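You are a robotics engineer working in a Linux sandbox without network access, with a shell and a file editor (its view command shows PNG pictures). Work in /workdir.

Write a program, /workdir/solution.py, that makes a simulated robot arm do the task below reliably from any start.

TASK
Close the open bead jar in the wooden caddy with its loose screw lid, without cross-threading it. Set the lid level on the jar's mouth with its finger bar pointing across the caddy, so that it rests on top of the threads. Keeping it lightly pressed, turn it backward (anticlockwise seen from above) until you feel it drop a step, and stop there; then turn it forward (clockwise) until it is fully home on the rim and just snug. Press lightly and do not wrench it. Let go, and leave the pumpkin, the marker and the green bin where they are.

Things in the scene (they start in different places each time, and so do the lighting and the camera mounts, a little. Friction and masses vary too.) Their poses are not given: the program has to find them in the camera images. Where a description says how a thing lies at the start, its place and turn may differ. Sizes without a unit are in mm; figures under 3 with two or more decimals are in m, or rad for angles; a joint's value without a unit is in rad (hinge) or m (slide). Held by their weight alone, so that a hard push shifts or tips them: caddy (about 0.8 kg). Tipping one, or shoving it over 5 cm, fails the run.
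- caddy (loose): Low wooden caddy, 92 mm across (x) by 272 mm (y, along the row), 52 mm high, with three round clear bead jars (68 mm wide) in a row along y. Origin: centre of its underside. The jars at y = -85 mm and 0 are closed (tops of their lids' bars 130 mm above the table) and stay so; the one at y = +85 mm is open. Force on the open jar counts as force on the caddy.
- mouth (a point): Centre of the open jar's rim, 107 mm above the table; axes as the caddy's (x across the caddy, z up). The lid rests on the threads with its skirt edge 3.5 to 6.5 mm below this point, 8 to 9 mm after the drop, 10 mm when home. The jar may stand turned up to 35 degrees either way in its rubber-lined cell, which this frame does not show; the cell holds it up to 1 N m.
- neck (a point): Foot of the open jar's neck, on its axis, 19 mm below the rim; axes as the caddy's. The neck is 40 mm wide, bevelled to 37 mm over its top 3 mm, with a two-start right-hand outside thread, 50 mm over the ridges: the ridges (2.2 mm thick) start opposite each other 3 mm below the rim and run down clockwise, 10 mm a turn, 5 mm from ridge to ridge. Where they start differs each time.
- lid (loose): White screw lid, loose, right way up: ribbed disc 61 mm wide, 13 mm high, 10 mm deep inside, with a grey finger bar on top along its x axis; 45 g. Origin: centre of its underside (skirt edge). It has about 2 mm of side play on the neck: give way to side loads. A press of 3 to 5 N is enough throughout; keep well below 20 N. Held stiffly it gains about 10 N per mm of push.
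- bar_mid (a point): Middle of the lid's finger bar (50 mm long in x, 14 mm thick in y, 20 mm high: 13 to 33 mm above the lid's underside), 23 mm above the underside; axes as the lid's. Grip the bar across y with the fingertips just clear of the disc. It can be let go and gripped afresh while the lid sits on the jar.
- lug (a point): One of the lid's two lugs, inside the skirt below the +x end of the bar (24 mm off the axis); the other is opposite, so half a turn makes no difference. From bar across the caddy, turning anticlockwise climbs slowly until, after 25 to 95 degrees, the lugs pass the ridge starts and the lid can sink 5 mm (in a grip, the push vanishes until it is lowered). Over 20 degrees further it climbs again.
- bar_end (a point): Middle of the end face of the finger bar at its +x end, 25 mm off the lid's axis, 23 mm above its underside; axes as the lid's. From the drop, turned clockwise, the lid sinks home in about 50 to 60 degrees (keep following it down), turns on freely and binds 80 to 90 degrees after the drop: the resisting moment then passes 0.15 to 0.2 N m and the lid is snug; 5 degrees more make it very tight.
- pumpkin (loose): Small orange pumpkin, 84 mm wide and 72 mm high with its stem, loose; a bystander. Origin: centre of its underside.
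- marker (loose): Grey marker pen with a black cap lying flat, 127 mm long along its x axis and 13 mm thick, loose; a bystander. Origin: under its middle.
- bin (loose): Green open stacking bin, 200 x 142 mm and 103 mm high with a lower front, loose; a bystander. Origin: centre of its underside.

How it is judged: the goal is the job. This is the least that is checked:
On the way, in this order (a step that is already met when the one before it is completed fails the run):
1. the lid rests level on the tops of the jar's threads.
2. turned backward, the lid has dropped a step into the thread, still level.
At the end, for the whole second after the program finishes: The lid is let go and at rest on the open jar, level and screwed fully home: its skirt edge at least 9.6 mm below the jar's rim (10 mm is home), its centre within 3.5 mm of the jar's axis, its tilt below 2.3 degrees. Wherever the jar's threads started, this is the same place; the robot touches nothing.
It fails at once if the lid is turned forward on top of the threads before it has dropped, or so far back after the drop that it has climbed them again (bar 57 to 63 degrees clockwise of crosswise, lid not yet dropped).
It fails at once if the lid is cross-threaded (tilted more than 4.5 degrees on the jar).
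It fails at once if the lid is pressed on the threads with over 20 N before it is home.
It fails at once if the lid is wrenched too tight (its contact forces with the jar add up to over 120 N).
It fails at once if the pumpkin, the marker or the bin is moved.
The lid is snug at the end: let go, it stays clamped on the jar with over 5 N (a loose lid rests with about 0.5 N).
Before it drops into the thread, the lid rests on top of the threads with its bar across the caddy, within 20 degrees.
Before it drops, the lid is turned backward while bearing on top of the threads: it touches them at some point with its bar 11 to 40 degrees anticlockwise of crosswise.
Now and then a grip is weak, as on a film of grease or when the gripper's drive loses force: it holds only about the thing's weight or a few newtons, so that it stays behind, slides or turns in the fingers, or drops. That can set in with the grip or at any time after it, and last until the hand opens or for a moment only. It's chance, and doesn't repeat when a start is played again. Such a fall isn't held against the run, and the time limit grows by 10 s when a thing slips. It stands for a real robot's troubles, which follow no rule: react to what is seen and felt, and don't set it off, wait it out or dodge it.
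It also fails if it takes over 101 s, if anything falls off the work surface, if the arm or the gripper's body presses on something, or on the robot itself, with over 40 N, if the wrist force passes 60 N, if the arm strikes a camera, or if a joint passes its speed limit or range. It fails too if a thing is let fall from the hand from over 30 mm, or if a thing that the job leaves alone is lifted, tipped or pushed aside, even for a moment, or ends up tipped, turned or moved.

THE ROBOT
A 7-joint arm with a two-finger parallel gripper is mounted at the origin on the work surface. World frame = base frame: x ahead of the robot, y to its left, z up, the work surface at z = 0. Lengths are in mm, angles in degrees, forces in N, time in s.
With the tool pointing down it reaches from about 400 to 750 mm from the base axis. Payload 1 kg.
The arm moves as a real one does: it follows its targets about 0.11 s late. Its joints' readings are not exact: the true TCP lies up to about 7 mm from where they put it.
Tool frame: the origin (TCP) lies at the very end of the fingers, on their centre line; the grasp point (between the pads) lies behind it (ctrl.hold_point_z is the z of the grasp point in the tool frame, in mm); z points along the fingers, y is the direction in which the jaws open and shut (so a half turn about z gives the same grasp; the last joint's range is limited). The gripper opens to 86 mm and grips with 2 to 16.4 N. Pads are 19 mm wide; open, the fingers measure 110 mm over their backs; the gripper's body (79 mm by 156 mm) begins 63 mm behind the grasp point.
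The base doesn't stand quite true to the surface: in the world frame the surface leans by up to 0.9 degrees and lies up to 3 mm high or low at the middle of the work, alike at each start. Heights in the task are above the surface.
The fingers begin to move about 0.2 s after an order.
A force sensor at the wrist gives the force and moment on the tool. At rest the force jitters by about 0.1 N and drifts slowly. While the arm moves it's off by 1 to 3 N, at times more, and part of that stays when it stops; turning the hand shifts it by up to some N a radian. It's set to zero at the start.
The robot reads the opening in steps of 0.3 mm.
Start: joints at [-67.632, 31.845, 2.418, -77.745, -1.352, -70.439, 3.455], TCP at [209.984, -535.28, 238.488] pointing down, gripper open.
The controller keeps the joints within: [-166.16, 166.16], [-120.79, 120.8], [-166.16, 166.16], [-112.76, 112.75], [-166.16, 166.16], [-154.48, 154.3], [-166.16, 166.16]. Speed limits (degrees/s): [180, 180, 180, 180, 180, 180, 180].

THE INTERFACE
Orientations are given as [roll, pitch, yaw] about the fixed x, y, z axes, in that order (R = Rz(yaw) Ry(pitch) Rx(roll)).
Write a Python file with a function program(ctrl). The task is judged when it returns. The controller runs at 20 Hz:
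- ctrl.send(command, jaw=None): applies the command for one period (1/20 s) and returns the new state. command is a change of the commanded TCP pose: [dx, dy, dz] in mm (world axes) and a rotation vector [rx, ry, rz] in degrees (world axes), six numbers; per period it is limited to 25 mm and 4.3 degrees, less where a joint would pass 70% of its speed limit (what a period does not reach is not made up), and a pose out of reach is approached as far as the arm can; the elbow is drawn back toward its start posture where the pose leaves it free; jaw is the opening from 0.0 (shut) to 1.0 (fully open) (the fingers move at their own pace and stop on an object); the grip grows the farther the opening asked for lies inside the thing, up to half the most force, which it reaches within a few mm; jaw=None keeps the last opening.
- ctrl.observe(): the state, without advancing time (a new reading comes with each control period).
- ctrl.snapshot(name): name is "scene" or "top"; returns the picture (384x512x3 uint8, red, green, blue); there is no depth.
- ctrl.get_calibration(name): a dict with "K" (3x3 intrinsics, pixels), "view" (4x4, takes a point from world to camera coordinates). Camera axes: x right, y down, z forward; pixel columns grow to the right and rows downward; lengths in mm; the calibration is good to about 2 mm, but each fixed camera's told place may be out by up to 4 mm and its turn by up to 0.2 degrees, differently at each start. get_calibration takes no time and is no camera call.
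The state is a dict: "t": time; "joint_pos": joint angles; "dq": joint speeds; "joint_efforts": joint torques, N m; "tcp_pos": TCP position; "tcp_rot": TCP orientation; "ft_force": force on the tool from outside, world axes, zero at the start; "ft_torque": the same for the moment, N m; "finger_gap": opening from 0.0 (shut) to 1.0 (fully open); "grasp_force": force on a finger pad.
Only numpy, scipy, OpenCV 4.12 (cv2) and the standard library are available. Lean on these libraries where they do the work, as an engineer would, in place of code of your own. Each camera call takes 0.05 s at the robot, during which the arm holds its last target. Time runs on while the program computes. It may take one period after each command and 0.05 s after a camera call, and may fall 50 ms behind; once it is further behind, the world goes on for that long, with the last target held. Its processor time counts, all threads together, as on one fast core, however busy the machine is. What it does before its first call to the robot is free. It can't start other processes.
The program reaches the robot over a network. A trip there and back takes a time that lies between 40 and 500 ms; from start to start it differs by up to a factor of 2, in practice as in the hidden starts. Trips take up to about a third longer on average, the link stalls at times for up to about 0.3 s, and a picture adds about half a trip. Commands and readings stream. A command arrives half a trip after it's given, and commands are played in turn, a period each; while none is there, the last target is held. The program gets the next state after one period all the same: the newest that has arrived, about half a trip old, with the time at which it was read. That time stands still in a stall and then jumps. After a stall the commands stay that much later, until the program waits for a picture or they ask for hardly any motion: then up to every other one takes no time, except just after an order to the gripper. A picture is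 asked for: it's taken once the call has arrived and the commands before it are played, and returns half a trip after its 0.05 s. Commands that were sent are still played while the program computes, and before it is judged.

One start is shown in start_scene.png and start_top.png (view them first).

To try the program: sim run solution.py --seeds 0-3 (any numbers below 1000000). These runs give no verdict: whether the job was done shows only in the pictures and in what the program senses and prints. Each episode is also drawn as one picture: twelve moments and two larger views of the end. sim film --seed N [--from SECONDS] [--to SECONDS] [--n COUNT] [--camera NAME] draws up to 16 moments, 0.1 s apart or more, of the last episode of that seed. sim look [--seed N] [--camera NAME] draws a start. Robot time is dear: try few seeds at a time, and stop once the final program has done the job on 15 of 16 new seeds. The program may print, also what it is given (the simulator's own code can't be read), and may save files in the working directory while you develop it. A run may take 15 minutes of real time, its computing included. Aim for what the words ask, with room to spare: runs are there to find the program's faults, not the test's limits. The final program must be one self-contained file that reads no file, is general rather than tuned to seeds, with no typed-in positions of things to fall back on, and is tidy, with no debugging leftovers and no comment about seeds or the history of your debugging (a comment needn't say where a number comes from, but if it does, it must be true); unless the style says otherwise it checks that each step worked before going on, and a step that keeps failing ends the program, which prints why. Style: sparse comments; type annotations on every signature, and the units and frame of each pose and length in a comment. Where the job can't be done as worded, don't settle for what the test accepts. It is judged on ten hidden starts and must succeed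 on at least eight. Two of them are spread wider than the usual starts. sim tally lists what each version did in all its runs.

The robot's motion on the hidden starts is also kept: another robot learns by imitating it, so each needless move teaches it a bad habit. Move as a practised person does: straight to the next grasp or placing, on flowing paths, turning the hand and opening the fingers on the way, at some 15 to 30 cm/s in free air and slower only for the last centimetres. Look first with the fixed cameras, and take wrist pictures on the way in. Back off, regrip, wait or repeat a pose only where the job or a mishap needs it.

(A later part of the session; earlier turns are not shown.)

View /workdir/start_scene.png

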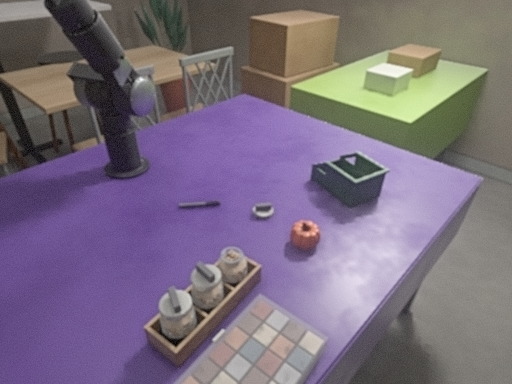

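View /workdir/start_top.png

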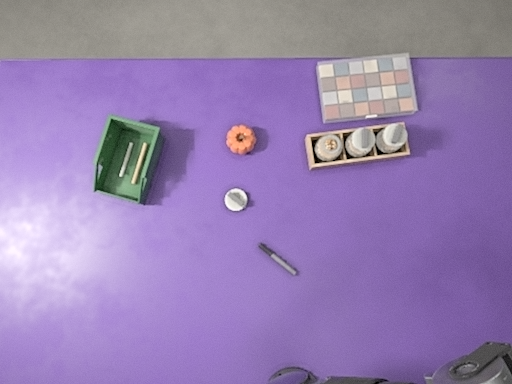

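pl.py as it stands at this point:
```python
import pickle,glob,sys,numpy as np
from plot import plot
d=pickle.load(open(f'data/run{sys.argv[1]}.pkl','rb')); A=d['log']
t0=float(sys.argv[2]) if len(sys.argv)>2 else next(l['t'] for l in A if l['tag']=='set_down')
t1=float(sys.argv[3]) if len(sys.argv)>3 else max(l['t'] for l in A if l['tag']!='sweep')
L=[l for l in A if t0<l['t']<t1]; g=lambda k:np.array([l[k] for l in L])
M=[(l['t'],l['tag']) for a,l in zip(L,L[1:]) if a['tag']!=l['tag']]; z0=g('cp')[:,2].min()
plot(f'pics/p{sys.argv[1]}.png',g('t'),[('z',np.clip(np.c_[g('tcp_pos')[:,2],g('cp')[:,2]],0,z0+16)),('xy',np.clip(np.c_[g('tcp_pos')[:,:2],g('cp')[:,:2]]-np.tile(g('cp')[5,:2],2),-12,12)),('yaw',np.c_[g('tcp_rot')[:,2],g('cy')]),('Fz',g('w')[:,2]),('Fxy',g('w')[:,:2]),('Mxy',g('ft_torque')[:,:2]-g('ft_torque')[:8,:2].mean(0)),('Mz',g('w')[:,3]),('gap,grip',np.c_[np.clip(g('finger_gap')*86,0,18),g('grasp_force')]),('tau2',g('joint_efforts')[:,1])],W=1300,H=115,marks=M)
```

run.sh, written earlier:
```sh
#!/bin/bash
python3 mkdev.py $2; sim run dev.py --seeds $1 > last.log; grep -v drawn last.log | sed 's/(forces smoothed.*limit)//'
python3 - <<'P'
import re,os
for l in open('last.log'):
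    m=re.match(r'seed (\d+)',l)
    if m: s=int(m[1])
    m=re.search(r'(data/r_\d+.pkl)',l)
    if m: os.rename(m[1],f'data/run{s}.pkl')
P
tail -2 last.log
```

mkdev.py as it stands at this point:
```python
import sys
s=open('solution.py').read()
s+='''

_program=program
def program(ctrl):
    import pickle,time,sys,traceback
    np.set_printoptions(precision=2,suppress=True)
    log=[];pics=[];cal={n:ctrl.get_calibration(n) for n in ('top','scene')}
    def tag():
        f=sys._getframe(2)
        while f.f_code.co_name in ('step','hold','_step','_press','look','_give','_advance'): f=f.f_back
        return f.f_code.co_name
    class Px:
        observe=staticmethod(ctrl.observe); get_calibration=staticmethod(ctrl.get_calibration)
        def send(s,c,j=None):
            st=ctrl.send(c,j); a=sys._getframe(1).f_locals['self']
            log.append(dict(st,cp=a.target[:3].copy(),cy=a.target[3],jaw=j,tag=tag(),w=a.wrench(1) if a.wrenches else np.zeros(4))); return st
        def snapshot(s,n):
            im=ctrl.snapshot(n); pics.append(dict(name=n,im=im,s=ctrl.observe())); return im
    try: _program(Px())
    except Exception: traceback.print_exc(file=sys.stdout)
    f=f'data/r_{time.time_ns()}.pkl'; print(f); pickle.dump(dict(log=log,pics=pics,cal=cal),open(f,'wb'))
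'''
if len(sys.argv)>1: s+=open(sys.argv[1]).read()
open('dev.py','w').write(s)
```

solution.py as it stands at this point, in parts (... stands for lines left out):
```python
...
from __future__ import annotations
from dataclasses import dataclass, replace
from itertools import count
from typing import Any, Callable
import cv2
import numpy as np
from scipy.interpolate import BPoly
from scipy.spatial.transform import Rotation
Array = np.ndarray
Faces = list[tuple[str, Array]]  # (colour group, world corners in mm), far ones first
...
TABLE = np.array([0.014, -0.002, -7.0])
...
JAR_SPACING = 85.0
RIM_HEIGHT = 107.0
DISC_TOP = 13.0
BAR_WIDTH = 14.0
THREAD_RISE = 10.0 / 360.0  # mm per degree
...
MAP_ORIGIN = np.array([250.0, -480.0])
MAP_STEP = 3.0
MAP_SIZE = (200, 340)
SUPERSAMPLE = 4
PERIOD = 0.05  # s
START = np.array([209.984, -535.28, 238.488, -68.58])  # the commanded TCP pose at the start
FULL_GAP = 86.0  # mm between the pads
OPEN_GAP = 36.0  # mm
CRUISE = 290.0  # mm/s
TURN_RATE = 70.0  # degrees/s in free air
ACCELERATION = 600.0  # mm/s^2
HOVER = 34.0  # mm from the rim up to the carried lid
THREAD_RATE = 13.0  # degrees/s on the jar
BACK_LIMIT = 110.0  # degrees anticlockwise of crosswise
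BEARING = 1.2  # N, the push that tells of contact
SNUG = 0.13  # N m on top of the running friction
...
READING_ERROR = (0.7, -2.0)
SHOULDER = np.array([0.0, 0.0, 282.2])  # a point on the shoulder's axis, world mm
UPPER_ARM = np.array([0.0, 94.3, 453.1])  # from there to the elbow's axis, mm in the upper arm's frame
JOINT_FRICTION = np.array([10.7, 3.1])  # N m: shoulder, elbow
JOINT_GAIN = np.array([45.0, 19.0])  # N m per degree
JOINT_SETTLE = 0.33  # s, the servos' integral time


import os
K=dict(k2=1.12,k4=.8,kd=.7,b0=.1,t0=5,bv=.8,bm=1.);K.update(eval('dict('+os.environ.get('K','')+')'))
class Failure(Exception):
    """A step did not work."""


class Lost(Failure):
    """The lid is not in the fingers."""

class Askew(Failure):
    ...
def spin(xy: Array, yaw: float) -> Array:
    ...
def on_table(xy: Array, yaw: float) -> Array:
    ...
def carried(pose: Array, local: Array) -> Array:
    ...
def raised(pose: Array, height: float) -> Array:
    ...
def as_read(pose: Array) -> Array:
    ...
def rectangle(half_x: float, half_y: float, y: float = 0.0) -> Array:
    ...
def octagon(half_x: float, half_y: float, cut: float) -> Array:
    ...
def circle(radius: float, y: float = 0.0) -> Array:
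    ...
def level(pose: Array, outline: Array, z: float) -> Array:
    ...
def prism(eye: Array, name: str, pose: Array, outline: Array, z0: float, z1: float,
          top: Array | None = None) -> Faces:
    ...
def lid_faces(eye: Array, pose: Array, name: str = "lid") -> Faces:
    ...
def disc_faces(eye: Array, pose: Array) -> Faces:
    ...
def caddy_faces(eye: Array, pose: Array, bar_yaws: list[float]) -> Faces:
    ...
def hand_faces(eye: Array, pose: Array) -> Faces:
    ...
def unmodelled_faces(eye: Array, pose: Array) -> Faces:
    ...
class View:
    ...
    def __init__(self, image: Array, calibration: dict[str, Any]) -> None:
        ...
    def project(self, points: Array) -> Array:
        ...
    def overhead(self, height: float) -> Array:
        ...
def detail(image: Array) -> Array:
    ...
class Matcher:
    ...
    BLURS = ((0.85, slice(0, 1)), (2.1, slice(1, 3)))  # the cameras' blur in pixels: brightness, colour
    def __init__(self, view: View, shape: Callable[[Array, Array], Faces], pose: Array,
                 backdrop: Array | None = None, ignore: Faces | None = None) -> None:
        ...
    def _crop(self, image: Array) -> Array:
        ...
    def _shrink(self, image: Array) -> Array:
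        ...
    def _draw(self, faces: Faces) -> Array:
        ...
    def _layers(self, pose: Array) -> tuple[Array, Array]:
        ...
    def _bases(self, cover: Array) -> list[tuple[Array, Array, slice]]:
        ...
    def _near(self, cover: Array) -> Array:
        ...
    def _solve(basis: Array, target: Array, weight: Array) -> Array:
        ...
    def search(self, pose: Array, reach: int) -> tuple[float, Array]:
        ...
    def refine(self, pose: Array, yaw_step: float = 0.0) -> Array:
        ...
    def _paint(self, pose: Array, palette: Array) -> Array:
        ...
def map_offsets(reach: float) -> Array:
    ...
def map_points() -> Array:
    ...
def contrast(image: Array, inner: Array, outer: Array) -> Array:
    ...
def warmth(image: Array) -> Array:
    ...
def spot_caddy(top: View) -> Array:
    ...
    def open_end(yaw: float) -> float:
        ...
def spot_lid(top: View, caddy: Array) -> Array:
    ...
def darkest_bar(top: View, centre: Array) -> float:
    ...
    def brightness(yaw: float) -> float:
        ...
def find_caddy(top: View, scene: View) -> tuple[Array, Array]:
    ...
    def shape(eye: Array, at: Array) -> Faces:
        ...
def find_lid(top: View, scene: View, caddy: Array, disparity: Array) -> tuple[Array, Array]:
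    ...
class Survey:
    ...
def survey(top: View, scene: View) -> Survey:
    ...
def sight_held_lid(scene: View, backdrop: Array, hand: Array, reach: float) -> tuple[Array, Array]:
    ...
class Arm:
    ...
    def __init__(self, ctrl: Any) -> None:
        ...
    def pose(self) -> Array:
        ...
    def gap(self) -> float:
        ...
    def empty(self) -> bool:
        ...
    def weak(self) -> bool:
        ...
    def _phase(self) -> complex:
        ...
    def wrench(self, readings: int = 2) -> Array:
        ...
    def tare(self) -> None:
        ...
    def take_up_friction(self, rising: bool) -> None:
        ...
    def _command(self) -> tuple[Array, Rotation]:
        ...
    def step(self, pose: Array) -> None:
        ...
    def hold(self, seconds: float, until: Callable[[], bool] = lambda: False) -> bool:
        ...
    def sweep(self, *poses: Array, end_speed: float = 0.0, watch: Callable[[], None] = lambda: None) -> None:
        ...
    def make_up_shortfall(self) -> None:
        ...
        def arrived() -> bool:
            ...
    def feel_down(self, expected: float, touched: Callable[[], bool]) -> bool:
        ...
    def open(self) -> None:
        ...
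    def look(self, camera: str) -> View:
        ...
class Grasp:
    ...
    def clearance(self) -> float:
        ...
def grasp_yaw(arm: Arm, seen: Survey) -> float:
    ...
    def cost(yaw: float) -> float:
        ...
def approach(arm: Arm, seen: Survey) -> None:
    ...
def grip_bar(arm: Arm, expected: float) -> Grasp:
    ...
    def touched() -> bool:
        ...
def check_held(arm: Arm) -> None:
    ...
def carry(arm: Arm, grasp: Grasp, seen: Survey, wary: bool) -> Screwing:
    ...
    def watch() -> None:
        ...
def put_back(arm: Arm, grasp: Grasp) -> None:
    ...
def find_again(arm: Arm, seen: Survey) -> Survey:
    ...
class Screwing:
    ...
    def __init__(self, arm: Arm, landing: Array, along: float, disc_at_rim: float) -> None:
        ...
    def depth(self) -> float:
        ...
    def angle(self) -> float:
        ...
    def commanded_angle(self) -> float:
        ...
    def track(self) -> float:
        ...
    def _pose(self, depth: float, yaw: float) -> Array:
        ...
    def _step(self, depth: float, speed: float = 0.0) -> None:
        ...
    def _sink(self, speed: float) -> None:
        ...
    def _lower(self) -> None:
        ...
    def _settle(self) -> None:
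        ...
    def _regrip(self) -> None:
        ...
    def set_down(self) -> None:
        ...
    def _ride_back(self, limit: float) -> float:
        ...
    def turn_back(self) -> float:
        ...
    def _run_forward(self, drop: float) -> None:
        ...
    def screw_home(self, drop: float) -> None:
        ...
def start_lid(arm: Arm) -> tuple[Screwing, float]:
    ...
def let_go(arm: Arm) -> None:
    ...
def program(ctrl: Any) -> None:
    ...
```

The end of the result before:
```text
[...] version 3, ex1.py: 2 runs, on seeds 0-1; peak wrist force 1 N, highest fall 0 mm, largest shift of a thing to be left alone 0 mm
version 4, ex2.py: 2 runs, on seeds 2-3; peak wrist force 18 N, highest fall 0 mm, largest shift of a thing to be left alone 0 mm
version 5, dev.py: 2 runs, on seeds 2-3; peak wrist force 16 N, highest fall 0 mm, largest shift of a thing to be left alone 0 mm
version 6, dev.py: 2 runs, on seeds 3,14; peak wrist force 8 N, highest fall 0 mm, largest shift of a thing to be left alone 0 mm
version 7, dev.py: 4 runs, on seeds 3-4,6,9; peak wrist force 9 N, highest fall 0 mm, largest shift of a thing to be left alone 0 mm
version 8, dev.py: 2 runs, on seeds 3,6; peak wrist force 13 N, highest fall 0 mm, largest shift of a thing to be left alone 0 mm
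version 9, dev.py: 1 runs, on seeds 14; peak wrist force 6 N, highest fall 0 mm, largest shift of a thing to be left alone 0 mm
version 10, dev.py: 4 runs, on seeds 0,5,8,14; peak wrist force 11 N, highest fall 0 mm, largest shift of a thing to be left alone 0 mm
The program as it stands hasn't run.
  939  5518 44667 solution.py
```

```bash
cd /workdir && sed -n 306,660p solution.py
```

```bash
cd /workdir && export OMP_NUM_THREADS=1; K="k2=1.2,k4=1.1" python3 tf.py 48 | tail -8
```

```text
            move = self._solve(slopes, rest.ravel(), np.repeat(near * trust, 3)[:, None])
            pose = pose + np.clip(1.3 * move, -2, 2) @ steps
            if np.abs(move).max() < 0.04:
                break
            if np.abs(move).max() > 0.3:
                slopes = None
        return pose

    def _paint(self, pose: Array, palette: Array) -> Array:
        labels = self._draw(self.shape(self.view.eye, pose))
        sharp = self._shrink(cv2.LUT(cv2.merge([labels] * 3), palette))
        sharp += self._shrink(np.float32(labels == 0))[..., None] * self.backdrop
        return detail(np.dstack([cv2.GaussianBlur(sharp, (0, 0), blur)[..., ch] for blur, ch in self.BLURS])).ravel()


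def map_offsets(reach: float) -> Array:
    """World x, y offsets (mm) of the cells of a square filter for the search map."""
    line = np.arange(-round(reach / MAP_STEP), round(reach / MAP_STEP) + 1) * MAP_STEP
    return np.stack(np.meshgrid(line, line), -1)


def map_points() -> Array:
    return MAP_ORIGIN + MAP_STEP * np.stack(np.meshgrid(*map(np.arange, MAP_SIZE)), -1)


def contrast(image: Array, inner: Array, outer: Array) -> Array:
    return cv2.filter2D(image, -1, np.float32(inner / inner.sum() - outer / outer.sum()))


def warmth(image: Array) -> Array:
    return np.clip((image[..., 0] - image[..., 2]) / (image.sum(2) + 30), -0.05, 0.1)


def spot_caddy(top: View) -> Array:
    """Rough world pose of the caddy: a wooden frame, with beads showing in the jar at its +y end."""
    wood, offsets, best = warmth(top.overhead(52.0)), map_offsets(156.0), (0.0, (0, 0), 0.0)
    for yaw in range(-90, 90, 5):
        outside = (np.abs(spin(offsets, -yaw)) - [46.0, 136.0]).max(-1)
        _, score, _, cell = cv2.minMaxLoc(contrast(wood, abs(outside + 4) < 4, abs(outside - 9) < 5))
        best = max(best, (score, cell, float(yaw)))
    if best[0] < 0.05:
        raise Failure("the caddy is not in sight")
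    centre, beads = MAP_ORIGIN + MAP_STEP * np.array(best[1]), warmth(top.overhead(RIM_HEIGHT))

    def open_end(yaw: float) -> float:
        return beads[np.linalg.norm(map_points() - centre - spin([0.0, JAR_SPACING], yaw), axis=-1) < 14].mean()

    return on_table(centre, max((best[2], best[2] + 180.0), key=open_end))


def spot_lid(top: View, caddy: Array) -> Array:
    """Rough world xy (mm) of the loose lid: a colourless disc on a coloured ground."""
    image = top.overhead(DISC_TOP)
    grey = np.clip(1 - 4 * np.ptp(image, axis=2) / (image.max(2) + 1), 0, 1)
    radius = np.linalg.norm(map_offsets(48.0), axis=-1)
    response = contrast(grey, radius < 28, abs(radius - 40) < 6)
    response[(np.abs(spin(map_points() - caddy[:2], -caddy[3])) < [65.0, 160.0]).all(-1)] = 0
    _, score, _, cell = cv2.minMaxLoc(response)
    if score < 0.4:
        raise Failure("the lid is not in sight on the table")
    return MAP_ORIGIN + MAP_STEP * np.array(cell)


def darkest_bar(top: View, centre: Array) -> float:
    """World yaw of a closed jar's bar, given the middle of its top (world mm)."""
    strip = np.stack(np.meshgrid(np.linspace(-22, 22, 15), [-4.0, 0.0, 4.0], [0.0]), -1).reshape(-1, 3)

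    def brightness(yaw: float) -> float:
        pixels = np.float32(top.project(carried(np.r_[centre, yaw], strip)))
        return float(cv2.remap(top.image, pixels[None], None, cv2.INTER_LINEAR).mean())

    return min(np.arange(-90.0, 90.0, 5.0), key=brightness)


def find_caddy(top: View, scene: View) -> tuple[Array, Array]:
    """The caddy's world pose as each of the two cameras has it."""
    pose = spot_caddy(top)
    bars = [darkest_bar(top, carried(pose, [0.0, y, 128.0])) for y in (-JAR_SPACING, 0.0)]

    def shape(eye: Array, at: Array) -> Faces:
        return caddy_faces(eye, at, bars)

    above = Matcher(top, shape, pose)
    from_top = above.refine(above.search(pose, 2)[1], yaw_step=1.0)
    aside = Matcher(scene, shape, from_top)
    from_scene = aside.refine(aside.search(from_top, 4)[1], yaw_step=0.7)
    if min(above.score, aside.score) < 0.35:
        raise Failure("the caddy's shape does not fit the pictures")
    return from_top, from_scene


def find_lid(top: View, scene: View, caddy: Array, disparity: Array) -> tuple[Array, Array]:
    """The loose lid's world pose as each camera has it; they are expected to differ by disparity (world xy, mm)."""
    pose = on_table(spot_lid(top, caddy), 0.0)
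    shift = np.r_[disparity, 0.0, 0.0]
    above, aside = Matcher(top, lid_faces, pose), Matcher(scene, lid_faces, pose + shift)
    trials = []
    for yaw in np.arange(-90.0, 90.0, 12.0):
        pose[3] = yaw
        (gain_top, at_top), (gain_scene, at_scene) = above.search(pose, 1), aside.search(pose + shift, 2)
        trials.append((gain_top + 2 * gain_scene, at_top, at_scene))
    _, at_top, at_scene = max(trials, key=lambda trial: trial[0])
    from_top, from_scene = above.refine(at_top, yaw_step=5.0), aside.refine(at_scene, yaw_step=5.0)
    if above.score < 0.5:
        raise Failure("the lid's shape does not fit the picture")
    return from_top, from_scene if aside.score > 0.6 else from_top + shift


@dataclass
class Survey:
    """What the fixed cameras show with the arm out of the way."""
    lid: Array  # world pose, from both cameras
    lid_in_scene: Array  # world pose as the scene camera has it
    mouth: Array  # world pose from both cameras, its yaw within a quarter turn of ahead
    mouth_in_scene: Array  # world pose as the scene camera has it
    bin_cells: Array  # world xy (mm) of what looks green from above
    backdrop: Array  # the scene picture without the loose lid


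def survey(top: View, scene: View) -> Survey:
    caddies = find_caddy(top, scene)
    lids = find_lid(top, scene, caddies[0], (caddies[1] - caddies[0])[:2])
    mouths = [np.r_[carried(pose, [0.0, JAR_SPACING, RIM_HEIGHT]), pose[3]] for pose in caddies]
    lid, mouth = (0.7 * from_top + 0.3 * from_scene for from_top, from_scene in (lids, mouths))
    mouth[3] = (mouth[3] + 90.0) % 180.0 - 90.0
    image = top.overhead(90.0)
    green = image[..., 1] > 1.15 * image[..., [0, 2]].max(2) + 5
    hole = np.zeros(scene.image.shape[:2], np.uint8)
    for pose, radius, heights, value in ((lids[1], 40.0, (-15.0, 25.0), 1), (mouths[1], 25.0, (-20.0, 0.0), 0)):
        pixels = scene.project(np.vstack([level(pose, circle(radius), z) for z in heights]))
        cv2.fillConvexPoly(hole, cv2.convexHull(np.int32(np.round(pixels))), value)
    backdrop = cv2.inpaint(np.ascontiguousarray(scene.image), hole, 3, cv2.INPAINT_TELEA)
    return Survey(lid, lids[1], mouth, mouths[1], map_points()[green], backdrop)


def sight_held_lid(scene: View, backdrop: Array, hand: Array, reach: float) -> tuple[Array, Array]:
    """The lid's world pose as the scene camera has it, and its offset from the TCP (mm, along and across the bar).

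    hand is roughly the TCP's world pose, with its true height; the lid's underside is reach mm below it.
    """
    eye = scene.eye
    hand = Matcher(scene, hand_faces, hand, backdrop).search(hand, 4)[1]
    for _ in range(2):
        glints = prism(eye, "", hand, rectangle(26.0, 82.0), 155.0, 200.0)
        hand = Matcher(scene, hand_faces, hand, backdrop, unmodelled_faces(eye, hand) + glints).refine(hand)
    fingers = unmodelled_faces(eye, hand)
    centred = np.r_[carried(hand, [0.0, 2.2, -reach]), hand[3]]  # where a centred lid shows, found by probing
    disc = Matcher(scene, disc_faces, centred, backdrop, fingers)
    along_bar = [np.r_[carried(centred, [x, 0.0, 0.0]), hand[3]] for x in np.arange(-10.0, 11.0, 2.0)]
    lid = max(along_bar, key=lambda pose: disc.search(pose, 0)[0])
    for _ in range(2):
        bar = prism(eye, "", lid, rectangle(24.0, 6.0), 14.0, 32.0) + [("", level(lid, circle(20.0), DISC_TOP))]
        disc = Matcher(scene, disc_faces, lid, backdrop, fingers + bar)
        lid = disc.refine(lid)
    if disc.score < 0.4:
        raise Askew("the lid does not show where the hand should hold it")
    return lid, spin((lid - centred)[:2], -hand[3])


# ---------------------------------------------------------------- motion

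class Arm:
    """The robot with its hand square to the work surface. Its poses are world poses as the arm reads them."""

    def __init__(self, ctrl: Any) -> None:
        self.ctrl = ctrl
        self.state = ctrl.observe()
        self.target = START.copy()  # commanded TCP pose
        self.opening = FULL_GAP  # commanded, mm
        self.lean = 0.0  # how much of the surface's lean the hand has taken on, 0 to 1
        self.nudge = np.zeros(6)  # fading shift (mm) and rotation vector (degrees) on top of the target, world axes
        self.nudge_age = 0  # periods
        self.sent = self._command()
        self.wrenches: list[Array] = []  # raw [fx, fy, fz, mz], world axes
        self.zero = np.zeros(4)
        self.bias_sums = np.array([0.0, 1e-3], complex)
        self.stale = 0  # periods without a new reading
        self.feeble = 0  # periods with little force on the pads

    @property
    def pose(self) -> Array:
        yaw = self.target[3] + (self.state["tcp_rot"][2] - self.target[3] + 180.0) % 360.0 - 180.0
        return np.r_[self.state["tcp_pos"], yaw]

    @property
    def gap(self) -> float:
        """Between the pads, mm."""
        return FULL_GAP * self.state["finger_gap"]

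    @property
    def empty(self) -> bool:
        return self.gap < BAR_WIDTH - 3.0

    @property
    def weak(self) -> bool:
        """The shut fingers have lost their force, or the bar has prised them apart or left them."""
        return self.feeble > 4 or self.gap > BAR_WIDTH + 1.3 or self.empty

    def _phase(self) -> complex:
        return np.exp(1j * np.radians(self.pose[3])) - np.exp(1j * np.radians(START[3]))

    def wrench(self, readings: int = 2) -> Array:
        """Mean [fx, fy, fz, mz] of the last readings (N, N m, world axes), less the bias that turns with the hand."""
        side = self.bias_sums[0] / self.bias_sums[1] * self._phase()
        return np.mean(self.wrenches[-readings:], 0) - [side.real, side.imag, 0.0, 0.0] - self.zero

    def tare(self) -> None:
        self.zero = self.zero + self.wrench(8)

    def take_up_friction(self, rising: bool) -> None:
        """Nudge the shoulder and the elbow through their friction, which is worth some 4 mm at the TCP.

        Left to stick when they reverse, they let the other joints drive the hand into the jar or off it.
        Rising, and turning anticlockwise, run both joints one way; sinking, and turning clockwise, the other.
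        """
        angles = self.state["joint_pos"]
        upper_arm = Rotation.from_euler("ZY", angles[:2], degrees=True)
        forearm = Rotation.from_euler("ZYZ", angles[:3], degrees=True)
        axes = np.array([upper_arm.apply([0.0, 1.0, 0.0]), forearm.apply([0.0, -1.0, 0.0])])
        swings = np.cross(axes, self.pose[:3] - [SHOULDER, SHOULDER + upper_arm.apply(UPPER_ARM)])  # mm per radian
        levers = swings[:, 2] / 1000  # m
        weight = [29.0, 27.7] * levers - [23.0 * np.sin(np.radians(angles[1])) + 1.1, 0.0]  # N m
        friction = np.asarray(self.state["joint_efforts"])[[1, 3]] - weight + levers * self.wrench(1)[2]
        friction = np.clip(friction, -JOINT_FRICTION, JOINT_FRICTION)
        wanted = JOINT_FRICTION * (np.array([-K['k2'], -K['k4']]) if rising else K['kd'])
        turns = (wanted - friction) / JOINT_GAIN
        self.nudge, self.nudge_age = turns @ np.c_[np.radians(swings), axes], 0

    def _command(self) -> tuple[Array, Rotation]:
        tilt = self.lean * np.array([TABLE[1], -TABLE[0], 0.0]) + np.radians(self.nudge[3:])
        return (self.target[:3] + self.nudge[:3],
                Rotation.from_rotvec(tilt) * Rotation.from_euler("z", self.target[3], degrees=True))

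    def step(self, pose: Array) -> None:
        """Command a TCP pose for one period."""
        self.target, self.lean = np.array(pose, float), min(1.0, self.lean + 0.03)
        before, self.sent = self.sent, self._command()
        self.nudge_age += 1
        if self.nudge_age > 1:
            self.nudge *= np.exp(-PERIOD / JOINT_SETTLE)
        turn = (self.sent[1] * before[1].inv()).as_rotvec(degrees=True)
        last_time = self.state["t"]
        self.state = self.ctrl.send(np.r_[self.sent[0] - before[0], turn], self.opening / FULL_GAP)
        self.wrenches.append(np.r_[self.state["ft_force"], self.state["ft_torque"][2]])
        self.stale = self.stale + 1 if self.state["t"] == last_time else 0
        self.feeble = self.feeble + 1 if self.state["grasp_force"] < 6.0 else 0

    def hold(self, seconds: float, until: Callable[[], bool] = lambda: False) -> bool:
        for _ in range(round(seconds / PERIOD)):
            self.step(self.target)
            if until():
                return True
        return False

    def sweep(self, *poses: Array, end_speed: float = 0.0, watch: Callable[[], None] = lambda: None) -> None:
        """Flow through free air along a Bezier curve of TCP poses, laid out in polar form to keep clear of the base."""
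        x, y, z, yaw = np.array([self.target, *poses]).T
        curve = BPoly(np.c_[np.hypot(x, y), np.arctan2(y, x), z, yaw][:, None], [0.0, 1.0])
        radius, azimuth, z, yaw = curve(np.linspace(0.0, 1.0, 400)).T
        path = np.c_[radius * np.cos(azimuth), radius * np.sin(azimuth), z, yaw]
        pieces = np.diff(path, axis=0)
        lengths = np.maximum(np.linalg.norm(pieces[:, :3], axis=1), np.abs(pieces[:, 3]) * CRUISE / TURN_RATE)
        along = np.r_[0.0, np.cumsum(lengths)]
        done, speed = 0.0, 0.0
        while done < along[-1]:
            braking = np.sqrt(end_speed ** 2 + 1.2 * ACCELERATION * (along[-1] - done))
            speed = min(CRUISE, speed + ACCELERATION * PERIOD, braking)
            done += speed * PERIOD
            self.step(np.array([np.interp(done, along, column) for column in path.T]))
            phase = self._phase()
            self.bias_sums += [np.conj(phase) * complex(*self.wrenches[-1][:2]), abs(phase) ** 2]
            if self.wrench()[2] > 25.0:
                raise Failure("the hand ran into something")
            watch()

    def make_up_shortfall(self) -> None:
        """Near the edge of its reach the controller drops motion; go the rest of the way if it has."""
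        def arrived() -> bool:
            return np.linalg.norm((self.pose - self.target)[:2]) < 6.0

        for _ in range(3):
            if arrived() or self.hold(0.7, arrived):
                return
            goal, self.target = self.target, self.pose
            self.sent = self._command()
            self.sweep(goal)
        raise Failure("the place is out of the arm's reach")

    def feel_down(self, expected: float, touched: Callable[[], bool]) -> bool:
        """Sink until touched, slowly around the TCP height at which that is expected (world z, mm)."""
        while not touched():
            left = self.target[2] - expected
            if left < -10.0:
                return False
            speed = np.clip(6.0 * (left - 7.0), 6.0, 40.0)
            self.step(raised(self.target, -PERIOD * speed * (self.stale < 2)))
        return True

    def open(self) -> None:
        self.opening = OPEN_GAP
        if not self.hold(2.0, lambda: self.gap > BAR_WIDTH + 8.0):
            raise Failure("the fingers do not open")

    def look(self, camera: str) -> View:
        image = self.ctrl.snapshot(camera)
        self.state = self.ctrl.observe()
        return View(image, self.ctrl.get_calibration(camera))


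# ---------------------------------------------------------------- fetching the lid

@dataclass
class Grasp:
    pose: Array  # of the TCP as the fingers shut, world frame as read
    disc: float  # TCP z (mm, as read) at which the fingertips touched the lid's disc

    @property
    def clearance(self) -> float:
        """From the disc up to the fingertips, mm."""
        return self.pose[2] - self.disc


def grasp_yaw(arm: Arm, seen: Survey) -> float:
    """The hand's world yaw on the bar: least turning, unless that hangs its bracket over the bin."""
    def cost(yaw: float) -> float:
        bracket = seen.lid[:2] + spin([-45.0, 0.0], yaw)
        blocked = np.count_nonzero(np.linalg.norm(seen.bin_cells - bracket, axis=1) < 24.0) > 3
        return 0.3 * abs(yaw - arm.target[3]) + abs(yaw - seen.mouth[3]) + 1000.0 * blocked

    return min((yaw for yaw in seen.lid[3] + np.array([-180.0, 0.0, 180.0]) if -130.0 < yaw < 170.0), key=cost)


def approach(arm: Arm, seen: Survey) -> None:
    """Fly to just over the loose lid's bar, turning the hand and setting the fingers on the way."""
    disc = raised(as_read(np.r_[seen.lid[:3], grasp_yaw(arm, seen)]), DISC_TOP)
    far = np.linalg.norm((arm.target - disc)[:2]) > 40.0
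    above = raised(disc, 190.0 if far else max(40.0, arm.target[2] - disc[2]))
    arm.opening = OPEN_GAP
    arm.sweep(above, above, raised(disc, 32.0), end_speed=40.0)
    arm.make_up_shortfall()
    arm.tare()


def grip_bar(arm: Arm, expected: float) -> Grasp:
    """Feel for the disc, expected at this world z (mm), with the fingertips; grip the bar just clear of it."""
    def touched() -> bool:
        return arm.wrench()[2] > (1.5 if arm.state["grasp_force"] > 0.4 else 4.0)

    if not arm.feel_down(expected, touched):
        raise Lost("the fingertips did not find the lid's disc")
    disc = arm.pose[2]
    arm.take_up_friction(rising=True)
    arm.step(np.r_[arm.target[:2], disc + 1.0, arm.target[3]])
    if disc - expected > 10.0:
        raise Lost("the fingers met something above the lid's disc")
```

```text
back: max med off% | over derr | fwd max min past | times
mean [6.9 6.1 4.3 6.7 0.4 5.9 3.6 9.1 7.4 7.7]
max  [12.2  6.5 15.4  9.2  0.7  8.8  4.2 12.1  9.9  8. ]
min  [5.5 4.2 0.  3.8 0.  5.1 2.8 5.7 4.  7.4]
```

```bash
cd /workdir && export OMP_NUM_THREADS=1; cp solution.py withK.py && python3 - <<'P'
s=open('solution.py').read()
a=s.index('import os\n'); b=s.index('class Failure')
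s=s[:a]+s[b:]
s=s.replace("np.array([-K['k2'], -K['k4']]) if rising else K['kd']","np.array([-1.2, -1.1]) if rising else 0.7")
s=s.replace("K['b0']","0.1").replace("K['t0']","5").replace("K['bv']","0.8").replace("K['bm']","1.0")
assert "K['" not in s
open('solution.py','w').write(s)
P
sed -i "s/'_give','_advance'/'_sink'/" mkdev.py; ./run.sh 3,6,8,14
```

```text
seed 3: ran (33.06 s, 0.92 s of it while the program computed)
  peaks : {'wrist_N': 8.94, 'joint_speed': 0.2}
  printed:
    Putting the lid back: the grip gave way, so the lid may have slid.
    The lid dropped 4.7 mm after 38 degrees.
    The lid is snug 86 degrees on, 10.0 mm below the rim.
    data/r_1799230641169011730.pkl
seed 6: stopped at 101.01 s: out of time (101.01 s, 1.08 s of it while the program computed)
  peaks : {'wrist_N': 12.41, 'joint_speed': 0.42}
  printed:
    Putting the lid back: the lid did not drop into the thread.
    Stopped: the lid could not be started in the thread.
    data/r_1799230689388094386.pkl
seed 8: ran (32.36 s, 0.9 s of it while the program computed)
  peaks : {'wrist_N': 9.16, 'joint_speed': 0.47}
  printed:
    The lid dropped 4.1 mm after 95 degrees.
    The lid is snug 92 degrees on, 10.0 mm below the rim.
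    data/r_1799230644428315656.pkl
seed 14: ran (34.51 s, 0.86 s of it while the program computed)
  peaks : {'wrist_N': 6.59, 'joint_speed': 0.5}
  printed:
    The lid dropped 4.4 mm after 69 degrees.
    The lid is snug 82 degrees on, 10.4 mm below the rim.
    data/r_1799230654745055151.pkl
4 run
seed 14 drawn, picture: /workdir/pics/film_40_14.png
4 run
```

```bash
cd /workdir && export OMP_NUM_THREADS=1; python3 pl.py 6 5 25; python3 pl.py 3 3 33;python3 pl.py 8; python3 pl.py 14; grep drawn last.log; grep -n -A60 'seed 6' last.log | cut -c1-150| uniq -c | head -30
```

View /workdir/pics/p6.png

```text
seed 3 drawn, picture: /workdir/pics/film_40_3.png
seed 6 drawn, picture: /workdir/pics/film_40_6.png
seed 8 drawn, picture: /workdir/pics/film_40_8.png
seed 14 drawn, picture: /workdir/pics/film_40_14.png
      1 8:seed 6: stopped at 101.01 s: out of time (101.01 s, 1.08 s of it while the program computed)
      1 9-  peaks (forces smoothed over 0.04 s; joint_speed as a share of its limit): {'wrist_N': 12.41, 'joint_speed': 0.42}
      1 10-  printed:
      1 11-    Putting the lid back: the lid did not drop into the thread.
      1 12-    Putting the lid back: the lid did not drop into the thread.
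      1 13-    Putting the lid back: the lid did not drop into the thread.
      1 14-    Putting the lid back: the lid did not drop into the thread.
      1 15-    Stopped: the lid could not be started in the thread.
      1 16-    data/r_1799230689388094386.pkl
      1 17-seed 8: ran (32.36 s, 0.9 s of it while the program computed)
      1 18-  peaks (forces smoothed over 0.04 s; joint_speed as a share of its limit): {'wrist_N': 9.16, 'joint_speed': 0.47}
      1 19-  printed:
      1 20-    The lid dropped 4.1 mm after 95 degrees.
      1 21-    The lid is snug 92 degrees on, 10.0 mm below the rim.
      1 22-    data/r_1799230644428315656.pkl
      1 23-seed 14: ran (34.51 s, 0.86 s of it while the program computed)
      1 24-  peaks (forces smoothed over 0.04 s; joint_speed as a share of its limit): {'wrist_N': 6.59, 'joint_speed': 0.5}
      1 25-  printed:
      1 26-    The lid dropped 4.4 mm after 69 degrees.
      1 27-    The lid is snug 82 degrees on, 10.4 mm below the rim.
      1 28-    data/r_1799230654745055151.pkl
      1 29-seed 3 drawn, picture: /workdir/pics/film_40_3.png
      1 30:seed 6 drawn, picture: /workdir/pics/film_40_6.png
      1 31-seed 8 drawn, picture: /workdir/pics/film_40_8.png
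      1 32-seed 14 drawn, picture: /workdir/pics/film_40_14.png
      1 33-4 run
```

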